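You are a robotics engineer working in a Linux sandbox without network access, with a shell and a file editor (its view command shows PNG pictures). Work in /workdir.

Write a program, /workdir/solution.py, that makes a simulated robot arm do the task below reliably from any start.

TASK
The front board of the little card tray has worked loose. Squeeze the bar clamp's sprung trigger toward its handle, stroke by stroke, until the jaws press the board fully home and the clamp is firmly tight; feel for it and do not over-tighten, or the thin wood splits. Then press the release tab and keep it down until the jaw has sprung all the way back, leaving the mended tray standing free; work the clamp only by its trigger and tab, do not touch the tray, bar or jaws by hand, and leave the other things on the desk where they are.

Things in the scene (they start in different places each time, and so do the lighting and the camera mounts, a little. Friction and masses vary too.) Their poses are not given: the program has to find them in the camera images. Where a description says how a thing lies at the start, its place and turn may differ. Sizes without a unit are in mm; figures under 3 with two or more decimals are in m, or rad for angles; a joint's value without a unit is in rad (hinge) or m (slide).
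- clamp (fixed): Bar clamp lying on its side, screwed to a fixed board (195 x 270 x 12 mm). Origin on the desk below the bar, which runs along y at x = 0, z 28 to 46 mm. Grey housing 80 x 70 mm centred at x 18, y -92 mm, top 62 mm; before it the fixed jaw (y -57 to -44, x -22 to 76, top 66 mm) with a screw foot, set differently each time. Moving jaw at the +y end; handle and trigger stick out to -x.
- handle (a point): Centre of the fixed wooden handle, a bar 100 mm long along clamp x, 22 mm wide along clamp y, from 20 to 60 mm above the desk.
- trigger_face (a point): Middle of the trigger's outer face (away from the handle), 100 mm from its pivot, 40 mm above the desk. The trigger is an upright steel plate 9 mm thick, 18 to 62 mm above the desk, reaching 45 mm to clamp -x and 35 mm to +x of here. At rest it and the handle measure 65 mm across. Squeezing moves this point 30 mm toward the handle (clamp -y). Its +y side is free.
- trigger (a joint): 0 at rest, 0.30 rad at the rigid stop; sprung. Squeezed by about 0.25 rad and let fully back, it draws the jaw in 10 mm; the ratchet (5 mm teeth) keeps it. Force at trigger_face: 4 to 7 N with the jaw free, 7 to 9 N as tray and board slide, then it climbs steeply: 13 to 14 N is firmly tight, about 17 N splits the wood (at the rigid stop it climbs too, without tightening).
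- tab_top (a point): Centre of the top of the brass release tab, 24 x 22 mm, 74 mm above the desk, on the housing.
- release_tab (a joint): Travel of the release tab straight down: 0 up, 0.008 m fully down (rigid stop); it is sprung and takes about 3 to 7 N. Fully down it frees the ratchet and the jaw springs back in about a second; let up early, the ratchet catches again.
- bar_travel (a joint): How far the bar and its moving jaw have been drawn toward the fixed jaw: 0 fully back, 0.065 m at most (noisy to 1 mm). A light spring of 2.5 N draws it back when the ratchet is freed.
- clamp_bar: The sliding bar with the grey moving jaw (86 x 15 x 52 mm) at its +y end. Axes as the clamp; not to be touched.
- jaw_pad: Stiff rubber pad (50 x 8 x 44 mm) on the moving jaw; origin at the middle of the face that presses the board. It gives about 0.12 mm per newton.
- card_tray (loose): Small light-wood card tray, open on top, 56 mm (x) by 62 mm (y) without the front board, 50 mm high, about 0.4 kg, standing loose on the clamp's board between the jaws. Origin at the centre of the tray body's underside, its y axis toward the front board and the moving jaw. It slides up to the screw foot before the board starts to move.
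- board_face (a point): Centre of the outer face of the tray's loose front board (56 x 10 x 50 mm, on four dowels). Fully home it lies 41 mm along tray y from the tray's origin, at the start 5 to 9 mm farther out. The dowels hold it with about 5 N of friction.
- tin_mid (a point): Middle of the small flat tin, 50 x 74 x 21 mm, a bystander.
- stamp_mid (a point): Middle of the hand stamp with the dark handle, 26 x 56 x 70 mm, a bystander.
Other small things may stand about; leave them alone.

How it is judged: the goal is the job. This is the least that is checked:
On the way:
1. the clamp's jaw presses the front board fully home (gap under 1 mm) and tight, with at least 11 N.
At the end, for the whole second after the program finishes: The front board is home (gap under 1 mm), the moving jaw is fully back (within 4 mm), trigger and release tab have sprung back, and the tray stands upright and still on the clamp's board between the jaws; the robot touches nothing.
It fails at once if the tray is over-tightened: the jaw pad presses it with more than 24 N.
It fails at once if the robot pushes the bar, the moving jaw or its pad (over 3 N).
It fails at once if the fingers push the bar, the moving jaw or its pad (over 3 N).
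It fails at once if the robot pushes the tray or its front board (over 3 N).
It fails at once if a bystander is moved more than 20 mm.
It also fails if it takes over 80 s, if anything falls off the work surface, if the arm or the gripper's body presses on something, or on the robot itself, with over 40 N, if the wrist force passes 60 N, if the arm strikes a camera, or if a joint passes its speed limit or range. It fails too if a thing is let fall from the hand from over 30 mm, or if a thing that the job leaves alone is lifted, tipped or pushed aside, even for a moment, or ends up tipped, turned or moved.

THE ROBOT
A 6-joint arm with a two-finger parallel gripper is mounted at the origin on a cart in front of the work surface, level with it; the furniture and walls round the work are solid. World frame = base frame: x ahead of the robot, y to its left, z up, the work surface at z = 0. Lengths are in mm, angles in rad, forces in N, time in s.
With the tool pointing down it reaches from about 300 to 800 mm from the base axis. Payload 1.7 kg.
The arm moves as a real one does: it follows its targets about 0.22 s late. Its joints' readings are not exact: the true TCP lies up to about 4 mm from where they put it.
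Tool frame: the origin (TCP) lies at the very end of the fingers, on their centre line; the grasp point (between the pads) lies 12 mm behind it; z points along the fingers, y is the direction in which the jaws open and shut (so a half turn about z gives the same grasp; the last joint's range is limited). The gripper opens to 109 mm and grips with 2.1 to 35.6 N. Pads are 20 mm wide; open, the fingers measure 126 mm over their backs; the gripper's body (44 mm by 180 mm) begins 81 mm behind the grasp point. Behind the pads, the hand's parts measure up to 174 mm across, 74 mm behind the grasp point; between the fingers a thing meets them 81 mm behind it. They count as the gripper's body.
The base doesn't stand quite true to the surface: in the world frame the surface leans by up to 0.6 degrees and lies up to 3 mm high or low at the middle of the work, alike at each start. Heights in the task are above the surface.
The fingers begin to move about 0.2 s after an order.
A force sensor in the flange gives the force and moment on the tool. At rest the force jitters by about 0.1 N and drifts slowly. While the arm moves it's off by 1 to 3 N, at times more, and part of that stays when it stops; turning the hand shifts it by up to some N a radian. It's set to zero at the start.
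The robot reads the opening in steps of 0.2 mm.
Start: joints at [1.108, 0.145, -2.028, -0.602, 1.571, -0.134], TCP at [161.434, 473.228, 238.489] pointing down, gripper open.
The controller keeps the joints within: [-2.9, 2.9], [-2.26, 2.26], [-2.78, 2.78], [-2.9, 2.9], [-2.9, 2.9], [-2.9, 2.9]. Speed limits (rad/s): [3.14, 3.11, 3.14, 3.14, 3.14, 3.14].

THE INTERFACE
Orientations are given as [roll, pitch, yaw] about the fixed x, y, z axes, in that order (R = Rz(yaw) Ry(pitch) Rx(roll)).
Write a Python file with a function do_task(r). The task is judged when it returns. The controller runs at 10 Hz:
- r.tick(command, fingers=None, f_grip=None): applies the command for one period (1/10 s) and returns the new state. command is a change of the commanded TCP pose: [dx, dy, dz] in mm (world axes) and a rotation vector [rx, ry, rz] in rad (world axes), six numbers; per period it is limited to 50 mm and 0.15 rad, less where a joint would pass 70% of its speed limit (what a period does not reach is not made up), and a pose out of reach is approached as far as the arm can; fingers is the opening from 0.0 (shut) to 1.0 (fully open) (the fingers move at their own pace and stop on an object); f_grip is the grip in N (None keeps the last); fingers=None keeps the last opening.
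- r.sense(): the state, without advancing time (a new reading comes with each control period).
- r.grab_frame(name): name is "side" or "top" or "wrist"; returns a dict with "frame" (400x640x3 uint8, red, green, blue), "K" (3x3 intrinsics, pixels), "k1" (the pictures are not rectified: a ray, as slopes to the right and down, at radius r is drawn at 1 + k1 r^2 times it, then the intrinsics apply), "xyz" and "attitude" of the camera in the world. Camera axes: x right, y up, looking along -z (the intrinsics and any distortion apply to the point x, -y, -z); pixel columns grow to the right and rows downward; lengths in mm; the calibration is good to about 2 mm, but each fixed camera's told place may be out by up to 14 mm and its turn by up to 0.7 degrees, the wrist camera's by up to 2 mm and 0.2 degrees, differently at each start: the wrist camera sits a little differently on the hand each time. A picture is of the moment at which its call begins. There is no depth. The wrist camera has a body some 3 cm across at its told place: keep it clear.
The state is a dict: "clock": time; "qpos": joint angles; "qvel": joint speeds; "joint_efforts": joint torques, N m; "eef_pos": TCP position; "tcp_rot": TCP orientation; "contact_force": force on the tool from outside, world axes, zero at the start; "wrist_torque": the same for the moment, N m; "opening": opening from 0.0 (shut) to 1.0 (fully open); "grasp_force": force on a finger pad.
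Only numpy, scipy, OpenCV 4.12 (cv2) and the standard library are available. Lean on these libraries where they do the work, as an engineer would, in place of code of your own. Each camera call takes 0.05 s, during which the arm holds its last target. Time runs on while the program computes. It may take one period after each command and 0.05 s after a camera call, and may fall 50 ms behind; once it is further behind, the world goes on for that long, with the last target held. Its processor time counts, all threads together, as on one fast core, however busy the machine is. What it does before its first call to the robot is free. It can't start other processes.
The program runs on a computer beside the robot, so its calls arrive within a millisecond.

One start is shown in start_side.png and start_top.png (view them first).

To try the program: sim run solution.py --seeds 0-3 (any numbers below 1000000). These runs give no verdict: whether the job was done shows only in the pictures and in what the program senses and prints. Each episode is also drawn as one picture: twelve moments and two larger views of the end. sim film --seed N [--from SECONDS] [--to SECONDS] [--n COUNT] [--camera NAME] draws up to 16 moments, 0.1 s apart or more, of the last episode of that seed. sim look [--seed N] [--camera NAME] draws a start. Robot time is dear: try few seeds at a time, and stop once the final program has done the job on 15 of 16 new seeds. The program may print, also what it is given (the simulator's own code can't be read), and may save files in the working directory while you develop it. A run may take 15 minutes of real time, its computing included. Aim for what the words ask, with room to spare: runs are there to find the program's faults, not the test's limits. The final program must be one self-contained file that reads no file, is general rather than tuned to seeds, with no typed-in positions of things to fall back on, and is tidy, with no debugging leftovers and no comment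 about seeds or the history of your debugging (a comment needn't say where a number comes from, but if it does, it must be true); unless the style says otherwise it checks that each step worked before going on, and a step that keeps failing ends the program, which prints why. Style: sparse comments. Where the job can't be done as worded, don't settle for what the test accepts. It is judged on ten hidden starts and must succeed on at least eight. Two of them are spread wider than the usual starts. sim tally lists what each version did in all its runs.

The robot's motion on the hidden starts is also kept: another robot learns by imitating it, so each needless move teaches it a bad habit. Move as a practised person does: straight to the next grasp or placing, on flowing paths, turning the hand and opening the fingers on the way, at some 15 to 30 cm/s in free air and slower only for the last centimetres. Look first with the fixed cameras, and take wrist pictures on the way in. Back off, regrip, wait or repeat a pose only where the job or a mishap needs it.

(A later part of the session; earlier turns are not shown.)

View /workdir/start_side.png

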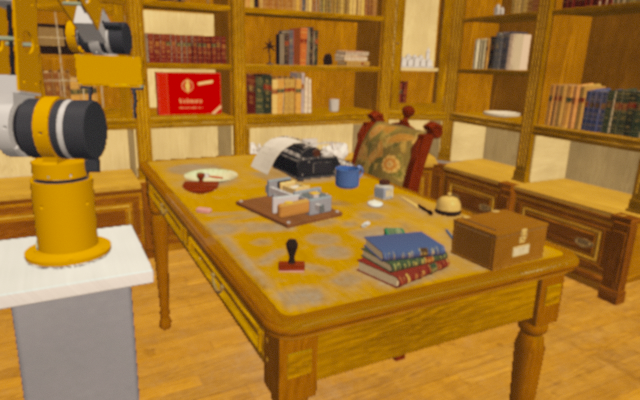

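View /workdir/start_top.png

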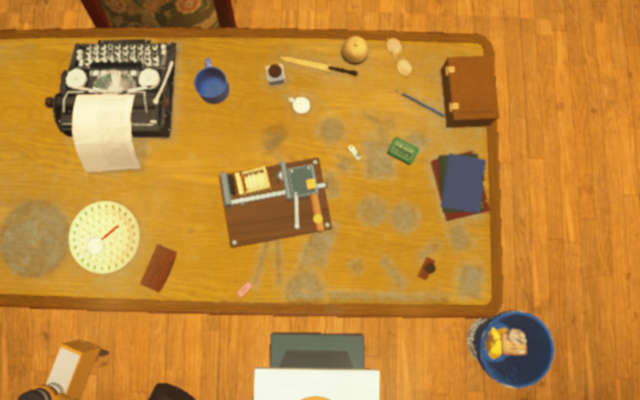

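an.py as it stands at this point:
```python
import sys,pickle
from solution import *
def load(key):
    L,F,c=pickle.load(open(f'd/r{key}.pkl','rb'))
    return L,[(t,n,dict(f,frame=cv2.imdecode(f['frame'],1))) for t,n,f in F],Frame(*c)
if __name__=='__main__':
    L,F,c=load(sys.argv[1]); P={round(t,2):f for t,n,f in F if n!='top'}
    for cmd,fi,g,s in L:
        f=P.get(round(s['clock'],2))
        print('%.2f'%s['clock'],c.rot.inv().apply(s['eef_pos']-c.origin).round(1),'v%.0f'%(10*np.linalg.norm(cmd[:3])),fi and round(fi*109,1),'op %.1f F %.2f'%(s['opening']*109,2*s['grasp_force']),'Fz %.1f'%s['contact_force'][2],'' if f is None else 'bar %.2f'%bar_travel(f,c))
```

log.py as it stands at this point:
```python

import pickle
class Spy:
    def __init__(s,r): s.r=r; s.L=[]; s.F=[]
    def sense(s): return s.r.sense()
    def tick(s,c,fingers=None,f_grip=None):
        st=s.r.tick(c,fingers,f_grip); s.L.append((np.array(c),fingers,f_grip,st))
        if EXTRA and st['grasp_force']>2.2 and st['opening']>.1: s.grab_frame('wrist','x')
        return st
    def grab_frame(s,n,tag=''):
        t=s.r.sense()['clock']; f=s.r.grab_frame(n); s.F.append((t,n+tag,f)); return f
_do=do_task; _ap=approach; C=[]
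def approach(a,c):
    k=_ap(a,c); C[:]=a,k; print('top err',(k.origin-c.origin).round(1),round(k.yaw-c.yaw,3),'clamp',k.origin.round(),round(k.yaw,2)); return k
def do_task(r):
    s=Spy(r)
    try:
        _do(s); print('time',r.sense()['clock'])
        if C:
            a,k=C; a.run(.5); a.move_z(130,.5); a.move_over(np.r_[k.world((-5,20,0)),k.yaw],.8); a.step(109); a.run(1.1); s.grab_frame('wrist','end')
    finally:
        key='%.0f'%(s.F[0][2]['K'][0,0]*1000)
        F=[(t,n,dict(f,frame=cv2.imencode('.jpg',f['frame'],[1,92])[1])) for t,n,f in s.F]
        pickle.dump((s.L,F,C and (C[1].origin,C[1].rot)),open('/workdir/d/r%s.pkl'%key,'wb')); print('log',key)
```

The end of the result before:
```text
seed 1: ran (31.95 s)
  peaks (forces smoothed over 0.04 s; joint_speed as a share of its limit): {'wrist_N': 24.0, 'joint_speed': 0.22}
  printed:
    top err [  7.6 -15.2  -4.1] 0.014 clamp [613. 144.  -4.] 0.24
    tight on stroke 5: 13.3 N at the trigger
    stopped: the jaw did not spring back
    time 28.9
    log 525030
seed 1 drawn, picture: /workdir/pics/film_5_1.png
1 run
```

```bash
cd /workdir; sed -i "s/key='%.0f'%(s.F\[0\]\[2\]\['K'\]\[0,0\]\*1000)/key='%.0f'%(s.F[0][2]['xyz'][0]*100)/" log.py; python3 an.py 525030; python3 -c "
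from an import *
L,F,c=load(525030); w=[f['frame'] for t,n,f in F if n=='wrist']; x=[f['frame'] for t,n,f in F if n=='wristx']
a=[w[0],w[2],x[-1],w[6],w[-1],F[-1][2]['frame']]
cv2.imwrite('z.png',np.vstack([np.hstack(a[:3]),np.hstack(a[3:])])[...,::-1])"
```

View /workdir/z.png

```text
0.15 [-362.4  426.4  239.5] v22 None op 109.0 F 0.00 Fz 0.0 
0.25 [-362.4  426.3  239.5] v64 None op 109.0 F 0.00 Fz -0.5 
0.35 [-360.8  424.2  239.4] v102 None op 109.0 F 0.00 Fz 0.3 
0.45 [-357.8  418.   239. ] v137 None op 109.0 F 0.00 Fz 0.7 
0.55 [-352.8  409.   239.4] v169 None op 109.0 F 0.00 Fz 0.5 
0.65 [-345.8  397.4  240.1] v198 None op 109.0 F 0.00 Fz -0.6 
0.75 [-337.5  383.   240.4] v224 None op 109.0 F 0.00 Fz -1.9 
0.85 [-327.9  366.2  240.5] v246 None op 109.0 F 0.00 Fz -0.0 
0.95 [-317.1  347.2  240.7] v266 None op 109.0 F 0.00 Fz -0.0 
1.05 [-305.2  326.2  240.9] v282 None op 109.0 F 0.00 Fz 0.5 
1.15 [-292.3  303.5  241. ] v295 None op 109.0 F 0.00 Fz -1.8 
1.25 [-278.6  279.4  241.2] v304 None op 109.0 F 0.00 Fz 0.7 
1.35 [-264.4  254.1  241.4] v311 None op 109.0 F 0.00 Fz 0.2 
1.45 [-249.6  228.   241.5] v314 None op 109.0 F 0.00 Fz -0.6 
1.55 [-235.1  201.   241.7] v315 None op 109.0 F 0.00 Fz -0.0 
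1.65 [-221.8  173.5  241.4] v312 None op 109.0 F 0.00 Fz -0.7 
1.75 [-206.8  146.5  241.6] v306 None op 109.0 F 0.00 Fz -0.6 
1.85 [-191.6  119.7  240.9] v298 None op 109.0 F 0.00 Fz 2.1 
1.95 [-176.8   93.3  238.8] v288 None op 109.0 F 0.00 Fz -0.6 
2.05 [-162.5   67.6  235.3] v275 None op 109.0 F 0.00 Fz 0.1 
2.15 [-148.8   43.   230.6] v259 None op 109.0 F 0.00 Fz -0.4 
2.25 [-135.9   19.6  224.6] v240 None op 109.0 F 0.00 Fz -0.4 
2.35 [-123.8   -2.1  217.8] v218 None op 109.0 F 0.00 Fz 0.3 
2.45 [-112.9  -22.   210.1] v194 None op 109.0 F 0.00 Fz 0.1 
2.55 [-103.1  -39.8  201.7] v168 None op 109.0 F 0.00 Fz -0.2 
2.65 [-94.7 -55.1 193. ] v140 None op 109.0 F 0.00 Fz 1.0 
2.75 [-87.9 -67.6 184. ] v113 None op 109.0 F 0.00 Fz 0.9 bar 3.00
2.90 [-80.8 -80.3 170.9] v131 None op 109.0 F 0.00 Fz -0.3 bar 3.00
3.05 [-76.  -85.9 159. ] v114 None op 109.0 F 0.00 Fz -0.2 bar 3.00
3.20 [-72.  -88.2 148.6] v95 None op 109.0 F 0.00 Fz 0.5 
3.30 [-71.7 -89.  141. ] v67 None op 109.0 F 0.00 Fz 0.3 
3.40 [-71.9 -90.8 132.9] v91 None op 109.0 F 0.00 Fz 0.9 
3.50 [-71.1 -94.1 125.7] v105 None op 109.0 F 0.00 Fz -0.8 
3.60 [-70.4 -98.1 117.3] v107 None op 109.0 F 0.00 Fz -0.5 
3.70 [ -69.7 -101.8  107.6] v116 None op 109.0 F 0.00 Fz -0.8 
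3.80 [ -68.5 -104.4   97.5] v122 None op 109.0 F 0.00 Fz 0.2 
3.90 [ -67.1 -105.8   87. ] v120 None op 109.0 F 0.00 Fz 0.7 
4.00 [ -66.9 -106.3   75.2] v109 None op 109.0 F 0.00 Fz -0.5 
4.10 [ -67.  -106.4   63.4] v89 None op 109.0 F 0.00 Fz -0.3 
4.20 [ -67.2 -106.4   52.7] v60 None op 109.0 F 0.00 Fz 0.2 
4.30 [ -67.6 -106.3   43.9] v22 None op 109.0 F 0.00 Fz 0.2 
4.40 [ -67.8 -106.2   38.2] v0 106.6 op 109.0 F 0.00 Fz 0.4 
4.50 [ -67.8 -106.2   35.6] v0 104.2 op 109.0 F 0.00 Fz 0.7 
4.60 [ -67.5 -106.3   35. ] v0 101.8 op 107.0 F 0.00 Fz 0.2 
4.70 [ -67.4 -106.3   34.8] v0 99.4 op 104.5 F 0.00 Fz 0.3 
4.80 [ -67.4 -106.3   34.6] v0 97.0 op 102.1 F 0.00 Fz 0.7 
4.90 [ -67.5 -106.3   34.3] v0 94.6 op 99.7 F 0.00 Fz 1.1 
5.00 [ -67.6 -106.3   34.1] v0 92.2 op 97.4 F 0.00 Fz 0.8 
5.10 [ -67.6 -106.3   34. ] v0 89.8 op 95.0 F 0.00 Fz 0.4 
5.20 [ -67.6 -106.3   34. ] v0 87.4 op 92.6 F 0.00 Fz 0.9 
5.30 [ -67.6 -106.1   33.9] v0 85.0 op 90.1 F 2.55 Fz 1.7 
5.40 [ -67.6 -106.    33.9] v6 75.5 op 87.7 F 3.50 Fz 2.4 
5.50 [ -67.6 -105.9   33.9] v13 74.4 op 85.5 F 4.17 Fz 1.7 
5.60 [ -67.6 -105.9   33.9] v16 73.0 op 77.8 F 5.16 Fz 0.8 bar 5.75
5.75 [ -67.7 -106.9   33.9] v17 66.7 op 73.7 F 5.71 Fz -1.3 bar 7.25
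5.90 [ -68.  -108.4   34. ] v1 63.3 op 70.0 F 3.97 Fz 0.0 
6.00 [ -68.1 -109.1   34. ] v0 57.4 op 67.3 F 5.48 Fz -0.1 bar 10.00
6.15 [ -68.1 -109.3   34. ] v0 56.6 op 60.5 F 5.56 Fz -0.6 bar 11.50
6.30 [ -68.1 -109.2   34.1] v0 50.0 op 57.0 F 6.06 Fz -0.6 bar 12.50
6.45 [ -68.  -109.2   34.1] v0 47.3 op 53.6 F 6.01 Fz -0.3 bar 13.25
6.60 [ -68.1 -109.4   34. ] v0 46.0 op 48.5 F 4.77 Fz -0.1 bar 14.75
6.75 [ -68.  -109.4   34.1] v0 46.0 op 46.6 F 5.91 Fz -0.2 bar 15.25
6.90 [ -68.1 -109.3   34.1] v0 109.0 op 46.1 F 6.22 Fz -0.1 bar 15.25
7.05 [ -68.2 -109.5   34. ] v0 109.0 op 49.6 F 4.68 Fz 1.7 bar 14.75
7.20 [ -68.7 -110.7   33.7] v0 109.0 op 70.9 F 2.34 Fz 0.8 
7.30 [ -68.8 -111.1   33.6] v0 109.0 op 86.5 F 2.34 Fz 0.2 
7.40 [ -68.8 -111.4   33.6] v0 109.0 op 102.1 F 3.02 Fz -1.1 
7.50 [ -68.9 -111.9   33.6] v0 109.0 op 108.2 F 0.00 Fz 0.4 bar 13.25
7.65 [ -69.  -112.    33.6] v0 90.2 op 109.0 F 0.00 Fz 0.1 
7.75 [ -69.  -112.    33.6] v0 90.2 op 109.0 F 0.00 Fz 0.4 
7.85 [ -69.  -111.7   33.5] v0 90.2 op 99.3 F 5.60 Fz 0.1 bar 13.50
8.00 [ -68.9 -111.6   33.5] v0 88.8 op 90.7 F 5.56 Fz 0.7 bar 15.75
8.15 [ -68.9 -111.6   33.5] v0 80.1 op 89.4 F 5.65 Fz 0.5 bar 16.00
8.30 [ -68.9 -111.5   33.5] v0 79.0 op 85.5 F 6.14 Fz -0.6 bar 16.75
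8.45 [ -68.9 -111.6   33.6] v0 75.7 op 79.7 F 4.05 Fz -2.5 
8.55 [ -68.8 -111.5   33.6] v0 67.2 op 79.2 F 4.53 Fz -1.7 bar 18.50
8.70 [ -68.8 -111.5   33.6] v0 67.2 op 72.5 F 4.61 Fz -0.7 bar 20.00
8.85 [ -68.7 -111.3   33.6] v0 60.7 op 67.4 F 6.19 Fz -0.8 bar 21.00
9.00 [ -68.6 -111.2   33.7] v0 57.8 op 64.1 F 6.39 Fz -0.5 bar 21.75
9.15 [ -68.6 -111.2   33.7] v0 54.8 op 59.1 F 6.18 Fz 0.5 bar 23.00
9.30 [ -68.6 -111.2   33.7] v0 50.1 op 56.2 F 4.97 Fz 0.8 bar 24.00
9.45 [ -68.7 -111.2   33.7] v0 50.1 op 52.4 F 4.92 Fz 0.9 bar 24.75
9.60 [ -68.6 -111.1   33.7] v0 50.1 op 50.3 F 6.18 Fz 0.3 bar 25.25
9.75 [ -68.6 -111.1   33.7] v0 109.0 op 50.1 F 6.21 Fz 0.4 bar 25.25
9.90 [ -68.8 -111.3   33.6] v0 109.0 op 53.6 F 4.58 Fz 2.3 bar 24.75
10.05 [ -69.  -111.7   33.5] v0 109.0 op 74.9 F 2.25 Fz -0.0 
10.15 [ -69.  -111.7   33.5] v0 109.0 op 90.5 F 2.01 Fz -0.3 
10.25 [ -69.  -111.9   33.6] v0 109.0 op 105.1 F 0.00 Fz -0.2 bar 23.50
10.40 [ -69.  -112.    33.6] v0 87.1 op 108.9 F 0.00 Fz 0.1 
10.50 [ -69.  -112.    33.6] v0 87.1 op 109.0 F 0.00 Fz 0.3 
10.60 [ -69.  -111.7   33.5] v0 87.1 op 99.3 F 5.49 Fz -0.2 bar 23.75
10.75 [ -68.9 -111.6   33.5] v0 87.1 op 87.7 F 6.09 Fz -0.5 bar 26.50
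10.90 [ -68.9 -111.6   33.5] v0 77.9 op 87.2 F 6.21 Fz -0.6 bar 26.50
11.05 [ -68.9 -111.4   33.5] v0 77.5 op 83.7 F 6.81 Fz -2.3 bar 27.25
11.20 [ -68.8 -111.5   33.6] v0 74.9 op 78.0 F 4.87 Fz -3.1 bar 29.00
11.35 [ -68.8 -111.6   33.6] v0 66.5 op 75.9 F 4.47 Fz -3.1 bar 29.50
11.50 [ -68.7 -111.5   33.7] v0 63.9 op 71.6 F 5.67 Fz -2.5 bar 30.50
11.65 [ -68.5 -111.5   33.8] v0 61.2 op 65.2 F 5.98 Fz -2.6 bar 32.00
11.80 [ -68.4 -111.4   33.8] v0 55.3 op 62.4 F 6.06 Fz -2.1 bar 32.50
11.95 [ -68.3 -111.3   33.9] v0 52.6 op 58.4 F 6.47 Fz -1.9 bar 33.50
12.10 [ -68.2 -111.4   33.9] v0 50.2 op 53.9 F 4.97 Fz -1.2 bar 34.75
12.25 [ -68.2 -111.4   34. ] v0 50.2 op 51.3 F 5.64 Fz -0.8 bar 35.50
12.40 [ -68.1 -111.3   34. ] v0 109.0 op 50.3 F 6.42 Fz -0.6 bar 35.50
12.55 [ -68.3 -111.5   33.9] v0 109.0 op 53.7 F 4.61 Fz 2.1 bar 35.00
12.70 [ -68.5 -111.9   33.9] v0 109.0 op 75.1 F 2.26 Fz 1.0 
12.80 [ -68.5 -111.9   33.9] v0 109.0 op 90.7 F 2.06 Fz 0.2 
12.90 [ -68.5 -112.1   33.9] v0 109.0 op 105.1 F 0.00 Fz 0.1 bar 33.75
13.05 [ -68.5 -112.2   33.9] v0 87.1 op 108.9 F 0.00 Fz 0.3 
13.15 [ -68.5 -112.2   33.9] v0 87.1 op 109.0 F 0.00 Fz 0.0 
13.25 [ -68.5 -111.9   33.9] v0 87.1 op 99.3 F 5.17 Fz 0.3 bar 34.00
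13.40 [ -68.4 -111.8   33.9] v0 87.1 op 87.7 F 6.17 Fz -0.4 bar 36.75
13.55 [ -68.4 -111.8   33.9] v0 78.0 op 87.2 F 6.31 Fz -0.8 bar 36.75
13.70 [ -68.4 -111.6   33.9] v0 77.6 op 83.7 F 6.90 Fz -2.3 bar 37.50
13.85 [ -68.3 -111.4   33.8] v0 75.0 op 78.0 F 6.46 Fz -4.0 bar 39.00
14.00 [ -68.2 -111.4   33.8] v0 68.7 op 76.1 F 6.68 Fz -2.5 bar 39.25
14.15 [ -68.2 -111.3   33.9] v0 67.1 op 71.9 F 6.93 Fz -1.7 bar 40.25
14.30 [ -68.  -111.3   33.9] v0 63.3 op 68.0 F 8.07 Fz -3.1 bar 41.00
14.45 [ -68.  -111.2   33.9] v0 60.9 op 65.0 F 8.09 Fz -2.8 bar 41.75
14.60 [ -67.9 -111.1   34. ] v0 58.0 op 61.9 F 8.15 Fz -1.9 bar 42.50
14.75 [ -67.9 -111.1   34. ] v0 55.0 op 59.3 F 8.34 Fz -2.1 bar 43.00
14.90 [ -67.8 -111.1   34.1] v0 52.6 op 56.3 F 7.25 Fz -0.9 bar 43.75
15.05 [ -67.8 -111.1   34.1] v0 49.8 op 53.7 F 7.18 Fz -0.3 bar 44.75
15.20 [ -67.8 -111.1   34. ] v0 49.7 op 51.0 F 7.16 Fz -0.1 bar 45.25
15.35 [ -67.8 -111.1   34.1] v0 109.0 op 49.9 F 7.65 Fz -0.5 bar 45.50
15.50 [ -68.  -111.3   34. ] v0 109.0 op 53.4 F 5.62 Fz 2.2 bar 45.00
15.65 [ -68.3 -112.    33.9] v0 109.0 op 74.5 F 2.28 Fz -0.8 
15.75 [ -68.3 -112.    33.9] v0 109.0 op 90.3 F 2.12 Fz -1.1 
15.85 [ -68.3 -112.2   34. ] v0 109.0 op 104.9 F 0.00 Fz -0.2 bar 43.75
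16.00 [ -68.3 -112.3   34. ] v0 86.9 op 108.9 F 0.00 Fz -0.4 
16.10 [ -68.3 -112.3   34. ] v0 86.9 op 109.0 F 0.00 Fz 0.0 
16.20 [ -68.3 -112.    33.9] v0 86.9 op 99.3 F 5.01 Fz 0.4 bar 44.25
16.35 [ -68.2 -111.3   33.8] v0 86.9 op 87.7 F 10.61 Fz -2.5 bar 46.25
16.50 [ -68.1 -111.2   33.8] v0 83.9 op 87.0 F 10.85 Fz -2.6 bar 46.25
16.65 [ -68.1 -111.1   33.8] v0 83.5 op 85.3 F 11.88 Fz -2.5 bar 46.75
16.80 [ -68.1 -110.9   33.7] v0 83.2 op 83.9 F 12.63 Fz -0.5 bar 46.75
16.95 [ -68.  -110.9   33.7] v0 82.8 op 83.4 F 12.81 Fz -0.7 bar 47.00
17.10 [ -68.  -110.8   33.7] v0 82.5 op 83.0 F 13.03 Fz -0.9 bar 47.00
17.25 [ -68.  -110.8   33.7] v0 82.5 op 82.9 F 13.22 Fz -1.0 bar 47.00
17.40 [ -68.  -110.8   33.7] v0 None op 82.7 F 13.27 Fz -0.9 bar 47.00
17.55 [ -68.  -110.8   33.7] v0 None op 82.7 F 13.28 Fz -1.0 bar 47.00
17.70 [ -68.  -110.8   33.7] v0 109.0 op 82.7 F 13.28 Fz -1.1 bar 47.00
17.85 [ -68.1 -111.    33.7] v0 109.0 op 86.2 F 9.43 Fz 0.3 bar 46.50
18.00 [ -68.4 -112.2   33.8] v0 109.0 op 105.7 F 0.00 Fz 0.3 
18.10 [ -68.4 -112.3   33.8] v51 None op 108.5 F 0.00 Fz 0.1 
18.20 [ -69.3 -112.    33.3] v125 None op 108.9 F 0.00 Fz 0.0 
18.30 [ -69.9 -111.8   38.2] v157 None op 109.0 F 0.00 Fz -1.0 
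18.40 [ -69.2 -112.    50.7] v154 None op 109.0 F 0.00 Fz -0.9 
18.50 [ -67.9 -112.4   64.8] v151 0.0 op 109.0 F 0.00 Fz 0.3 
18.60 [ -61.8 -114.    78.2] v159 None op 109.0 F 0.00 Fz 0.2 
18.70 [ -50.8 -114.7   87.4] v166 None op 99.3 F 0.00 Fz -0.7 
18.80 [ -36.1 -115.2   94.4] v142 None op 84.2 F 0.00 Fz 0.4 
18.90 [ -21.6 -115.3   96.2] v89 None op 68.6 F 0.00 Fz 0.8 
19.00 [  -9.5 -115.2   95.5] v38 None op 52.9 F 0.00 Fz -0.5 
19.10 [  -1.8 -115.    93.2] v45 None op 37.1 F 0.00 Fz 0.1 
19.20 [   1.5 -114.2   88.9] v48 None op 21.5 F 0.00 Fz 0.8 
19.30 [   1.6 -112.7   82.6] v45 None op 5.9 F 0.00 Fz -0.3 
19.40 [   2.1 -112.    77.3] v36 None op 0.7 F 0.00 Fz 0.1 
19.50 [   3.1 -111.9   73.6] v21 None op 0.5 F 4.99 Fz 6.1 
19.60 [   3.6 -112.    70.7] v3 None op 0.5 F 4.28 Fz 5.0 
19.70 [   3.8 -112.    68.8] v3 None op 0.5 F 4.85 Fz 5.5 
19.80 [   4.1 -111.9   68. ] v3 None op 0.5 F 7.39 Fz 7.9 
19.90 [   4.3 -112.    68. ] v3 None op 0.5 F 11.53 Fz 11.3 
20.00 [   4.4 -112.    67.9] v0 None op 0.5 F 14.56 Fz 14.4 bar 4.75
20.15 [   4.4 -112.    67.9] v0 None op 0.5 F 16.12 Fz 15.9 bar 4.75
20.30 [   4.4 -112.    67.9] v0 None op 0.5 F 16.57 Fz 16.2 bar 4.75
20.45 [   4.5 -112.    67.9] v0 None op 0.5 F 16.67 Fz 16.4 bar 4.75
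20.60 [   4.4 -112.    67.9] v0 None op 0.5 F 16.69 Fz 16.5 bar 4.75
20.75 [   4.4 -112.    67.9] v0 None op 0.5 F 16.70 Fz 16.5 bar 4.75
20.90 [   4.4 -112.    67.9] v0 None op 0.5 F 16.70 Fz 16.6 bar 4.75
21.05 [   4.4 -112.    67.9] v0 None op 0.5 F 16.70 Fz 16.7 bar 4.75
21.20 [   4.4 -112.    67.9] v0 None op 0.5 F 16.70 Fz 16.8 bar 4.75
21.35 [   4.4 -112.    67.9] v0 None op 0.5 F 16.69 Fz 16.6 bar 4.75
21.50 [   4.4 -112.    67.9] v0 None op 0.5 F 16.70 Fz 16.9 bar 4.75
21.65 [   4.4 -112.    67.9] v0 None op 0.5 F 16.70 Fz 16.7 bar 4.75
21.80 [   4.4 -112.    67.9] v0 None op 0.5 F 16.70 Fz 16.9 bar 4.75
21.95 [   4.4 -112.    67.9] v0 None op 0.5 F 16.70 Fz 16.6 bar 4.75
22.10 [   4.5 -112.    67.9] v0 None op 0.5 F 16.70 Fz 16.7 bar 4.75
22.25 [   4.4 -112.    67.9] v0 None op 0.5 F 16.70 Fz 16.6 bar 4.75
22.40 [   4.4 -112.    68. ] v0 None op 0.5 F 16.70 Fz 16.7 bar 4.75
22.55 [   4.4 -112.    67.9] v0 None op 0.5 F 16.70 Fz 16.8 bar 4.75
22.70 [   4.4 -112.    67.9] v0 None op 0.5 F 16.70 Fz 16.7 bar 4.75
22.85 [   4.4 -112.    67.9] v0 None op 0.5 F 16.70 Fz 16.5 bar 4.75
23.00 [   4.5 -112.    67.9] v50 None op 0.5 F 16.70 Fz 16.8 
23.10 [   4.5 -112.    68. ] v120 None op 0.5 F 7.71 Fz 7.6 
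23.20 [   4.4 -111.9   71.1] v143 None op 0.5 F 3.28 Fz 2.7 
23.30 [   4.  -111.4   80.7] v120 None op 0.5 F 0.00 Fz -0.1 
23.40 [   4.5 -111.6   94.7] v50 None op 0.5 F 0.00 Fz -0.5 
23.50 [   5.3 -111.8  107.1] v0 None op 0.5 F 0.00 Fz -0.3 
23.60 [   5.2 -111.7  112.8] v0 None op 0.5 F 0.00 Fz 0.1 
23.70 [   4.5 -111.3  113.7] v0 0.0 op 0.5 F 0.00 Fz -0.6 
23.80 [   4.  -111.1  113.5] v0 None op 0.5 F 0.00 Fz -0.5 
23.90 [   4.  -111.1  113.8] v0 None op 0.5 F 0.00 Fz -0.5 
24.00 [   4.1 -111.1  114.2] v5 None op 0.5 F 0.00 Fz -0.4 
24.10 [   4.1 -111.2  114.3] v39 None op 0.5 F 0.00 Fz -0.7 
24.20 [   4.1 -111.2  114.3] v66 None op 0.5 F 0.00 Fz -0.2 
24.30 [   5.3 -111.6  113.3] v83 None op 0.5 F 0.00 Fz 0.5 
24.40 [   6.6 -112.   107.7] v89 None op 0.5 F 0.00 Fz 0.1 
24.50 [   5.6 -111.8   97.7] v83 None op 0.5 F 0.00 Fz 0.2 
24.60 [   4.7 -111.5   87.7] v66 None op 0.5 F 0.00 Fz 0.0 
24.70 [   4.4 -111.4   79.4] v39 None op 0.5 F 0.00 Fz 0.2 
24.80 [   4.4 -111.4   73.4] v5 None op 0.5 F 3.63 Fz 3.4 
24.90 [   4.5 -111.4   70.2] v3 None op 0.5 F 4.39 Fz 4.4 
25.00 [   4.6 -111.5   68.8] v3 None op 0.5 F 4.82 Fz 5.1 
25.10 [   4.6 -111.5   68.1] v3 None op 0.5 F 5.05 Fz 5.3 
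25.20 [   4.7 -111.5   68. ] v3 None op 0.5 F 11.01 Fz 11.8 
25.30 [   4.8 -111.5   68. ] v0 None op 0.5 F 13.12 Fz 13.9 bar 4.75
25.45 [   4.8 -111.5   67.9] v0 None op 0.5 F 14.52 Fz 15.3 bar 4.75
25.60 [   4.9 -111.6   67.9] v0 None op 0.5 F 14.96 Fz 15.8 bar 4.75
25.75 [   4.9 -111.6   67.9] v0 None op 0.5 F 15.03 Fz 15.7 bar 4.75
25.90 [   4.9 -111.6   68. ] v0 None op 0.5 F 15.05 Fz 15.9 bar 4.75
26.05 [   4.9 -111.6   67.9] v0 None op 0.5 F 15.06 Fz 15.8 bar 4.75
26.20 [   4.9 -111.6   68. ] v0 None op 0.5 F 15.05 Fz 15.7 bar 4.75
26.35 [   4.8 -111.6   67.9] v0 None op 0.5 F 15.05 Fz 15.9 bar 4.75
26.50 [   4.9 -111.5   68. ] v0 None op 0.5 F 15.05 Fz 15.6 bar 4.75
26.65 [   4.9 -111.6   68. ] v0 None op 0.5 F 15.05 Fz 15.9 bar 4.75
26.80 [   4.9 -111.6   68. ] v0 None op 0.5 F 15.06 Fz 15.8 bar 4.75
26.95 [   4.9 -111.6   67.9] v0 None op 0.5 F 15.06 Fz 15.7 bar 4.75
27.10 [   4.9 -111.6   67.9] v0 None op 0.5 F 15.05 Fz 15.5 bar 4.75
27.25 [   4.9 -111.6   68. ] v0 None op 0.5 F 15.05 Fz 15.9 bar 4.75
27.40 [   4.9 -111.5   68. ] v0 None op 0.5 F 15.05 Fz 15.6 bar 4.75
27.55 [   4.9 -111.6   67.9] v0 None op 0.5 F 15.05 Fz 15.7 bar 4.75
27.70 [   4.9 -111.6   67.9] v0 None op 0.5 F 15.05 Fz 15.5 bar 4.75
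27.85 [   4.9 -111.6   68. ] v0 None op 0.5 F 15.05 Fz 15.6 bar 4.75
28.00 [   4.9 -111.6   67.9] v0 None op 0.5 F 15.05 Fz 15.8 bar 4.75
28.15 [   4.9 -111.6   67.9] v0 None op 0.5 F 15.05 Fz 15.8 bar 4.75
28.30 [   4.9 -111.6   67.9] v51 None op 0.5 F 15.06 Fz 15.7 
28.40 [   4.8 -111.5   68. ] v121 None op 0.5 F 11.34 Fz 11.2 
28.50 [   4.4 -111.5   71. ] v144 None op 0.5 F 3.45 Fz 3.4 
28.60 [   1.8 -110.7   78.7] v121 None op 0.5 F 0.00 Fz -1.1 
28.70 [   2.4 -110.8   92.7] v51 None op 0.5 F 0.00 Fz -1.3 
28.80 [   4.3 -111.4  105.9] v0 None op 0.5 F 0.00 Fz 0.5 
28.90 [   4.6 -111.5  112.2] v0 None op 0.5 F 0.00 Fz -0.2 
29.00 [   4.1 -111.3  113.3] v0 None op 0.5 F 0.00 Fz -0.1 
29.10 [   3.7 -111.2  113.3] v0 None op 0.5 F 0.00 Fz -0.8 
29.20 [   3.8 -111.2  113.6] v0 None op 0.5 F 0.00 Fz -0.3 
29.30 [   3.9 -111.3  114.1] v0 None op 0.5 F 0.00 Fz -0.5 
29.40 [   4.  -111.3  114.4] v0 None op 0.5 F 0.00 Fz -0.6 
29.50 [   4.  -111.3  114.6] v61 109.0 op 0.5 F 0.00 Fz -0.3 
29.60 [   4.2 -110.8  115.9] v158 None op 0.5 F 0.00 Fz -0.4 
29.70 [   5.2 -104.6  119.9] v221 None op 10.2 F 0.00 Fz -0.7 
29.80 [  4.  -89.7 124. ] v248 None op 25.1 F 0.00 Fz -1.3 
29.90 [  2.4 -69.2 128.8] v244 None op 40.9 F 0.00 Fz -0.8 
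30.00 [  1.2 -46.5 133.3] v212 None op 56.5 F 0.00 Fz -0.2 
30.10 [ -0.4 -23.9 135.7] v150 None op 72.3 F 0.00 Fz 0.0 
30.20 [ -2.3  -4.2 136.1] v57 None op 88.1 F 0.00 Fz -0.9 
30.30 [ -4.2   9.6 135.3] v0 None op 103.5 F 0.00 Fz 0.2 
30.40 [ -5.4  16.4 134.5] v0 None op 108.3 F 0.00 Fz -0.4 
30.50 [ -5.9  18.6 134.1] v0 None op 108.9 F 0.00 Fz 0.2 
30.60 [ -6.   19.4 134. ] v0 None op 109.0 F 0.00 Fz -0.2 bar 6.00
```

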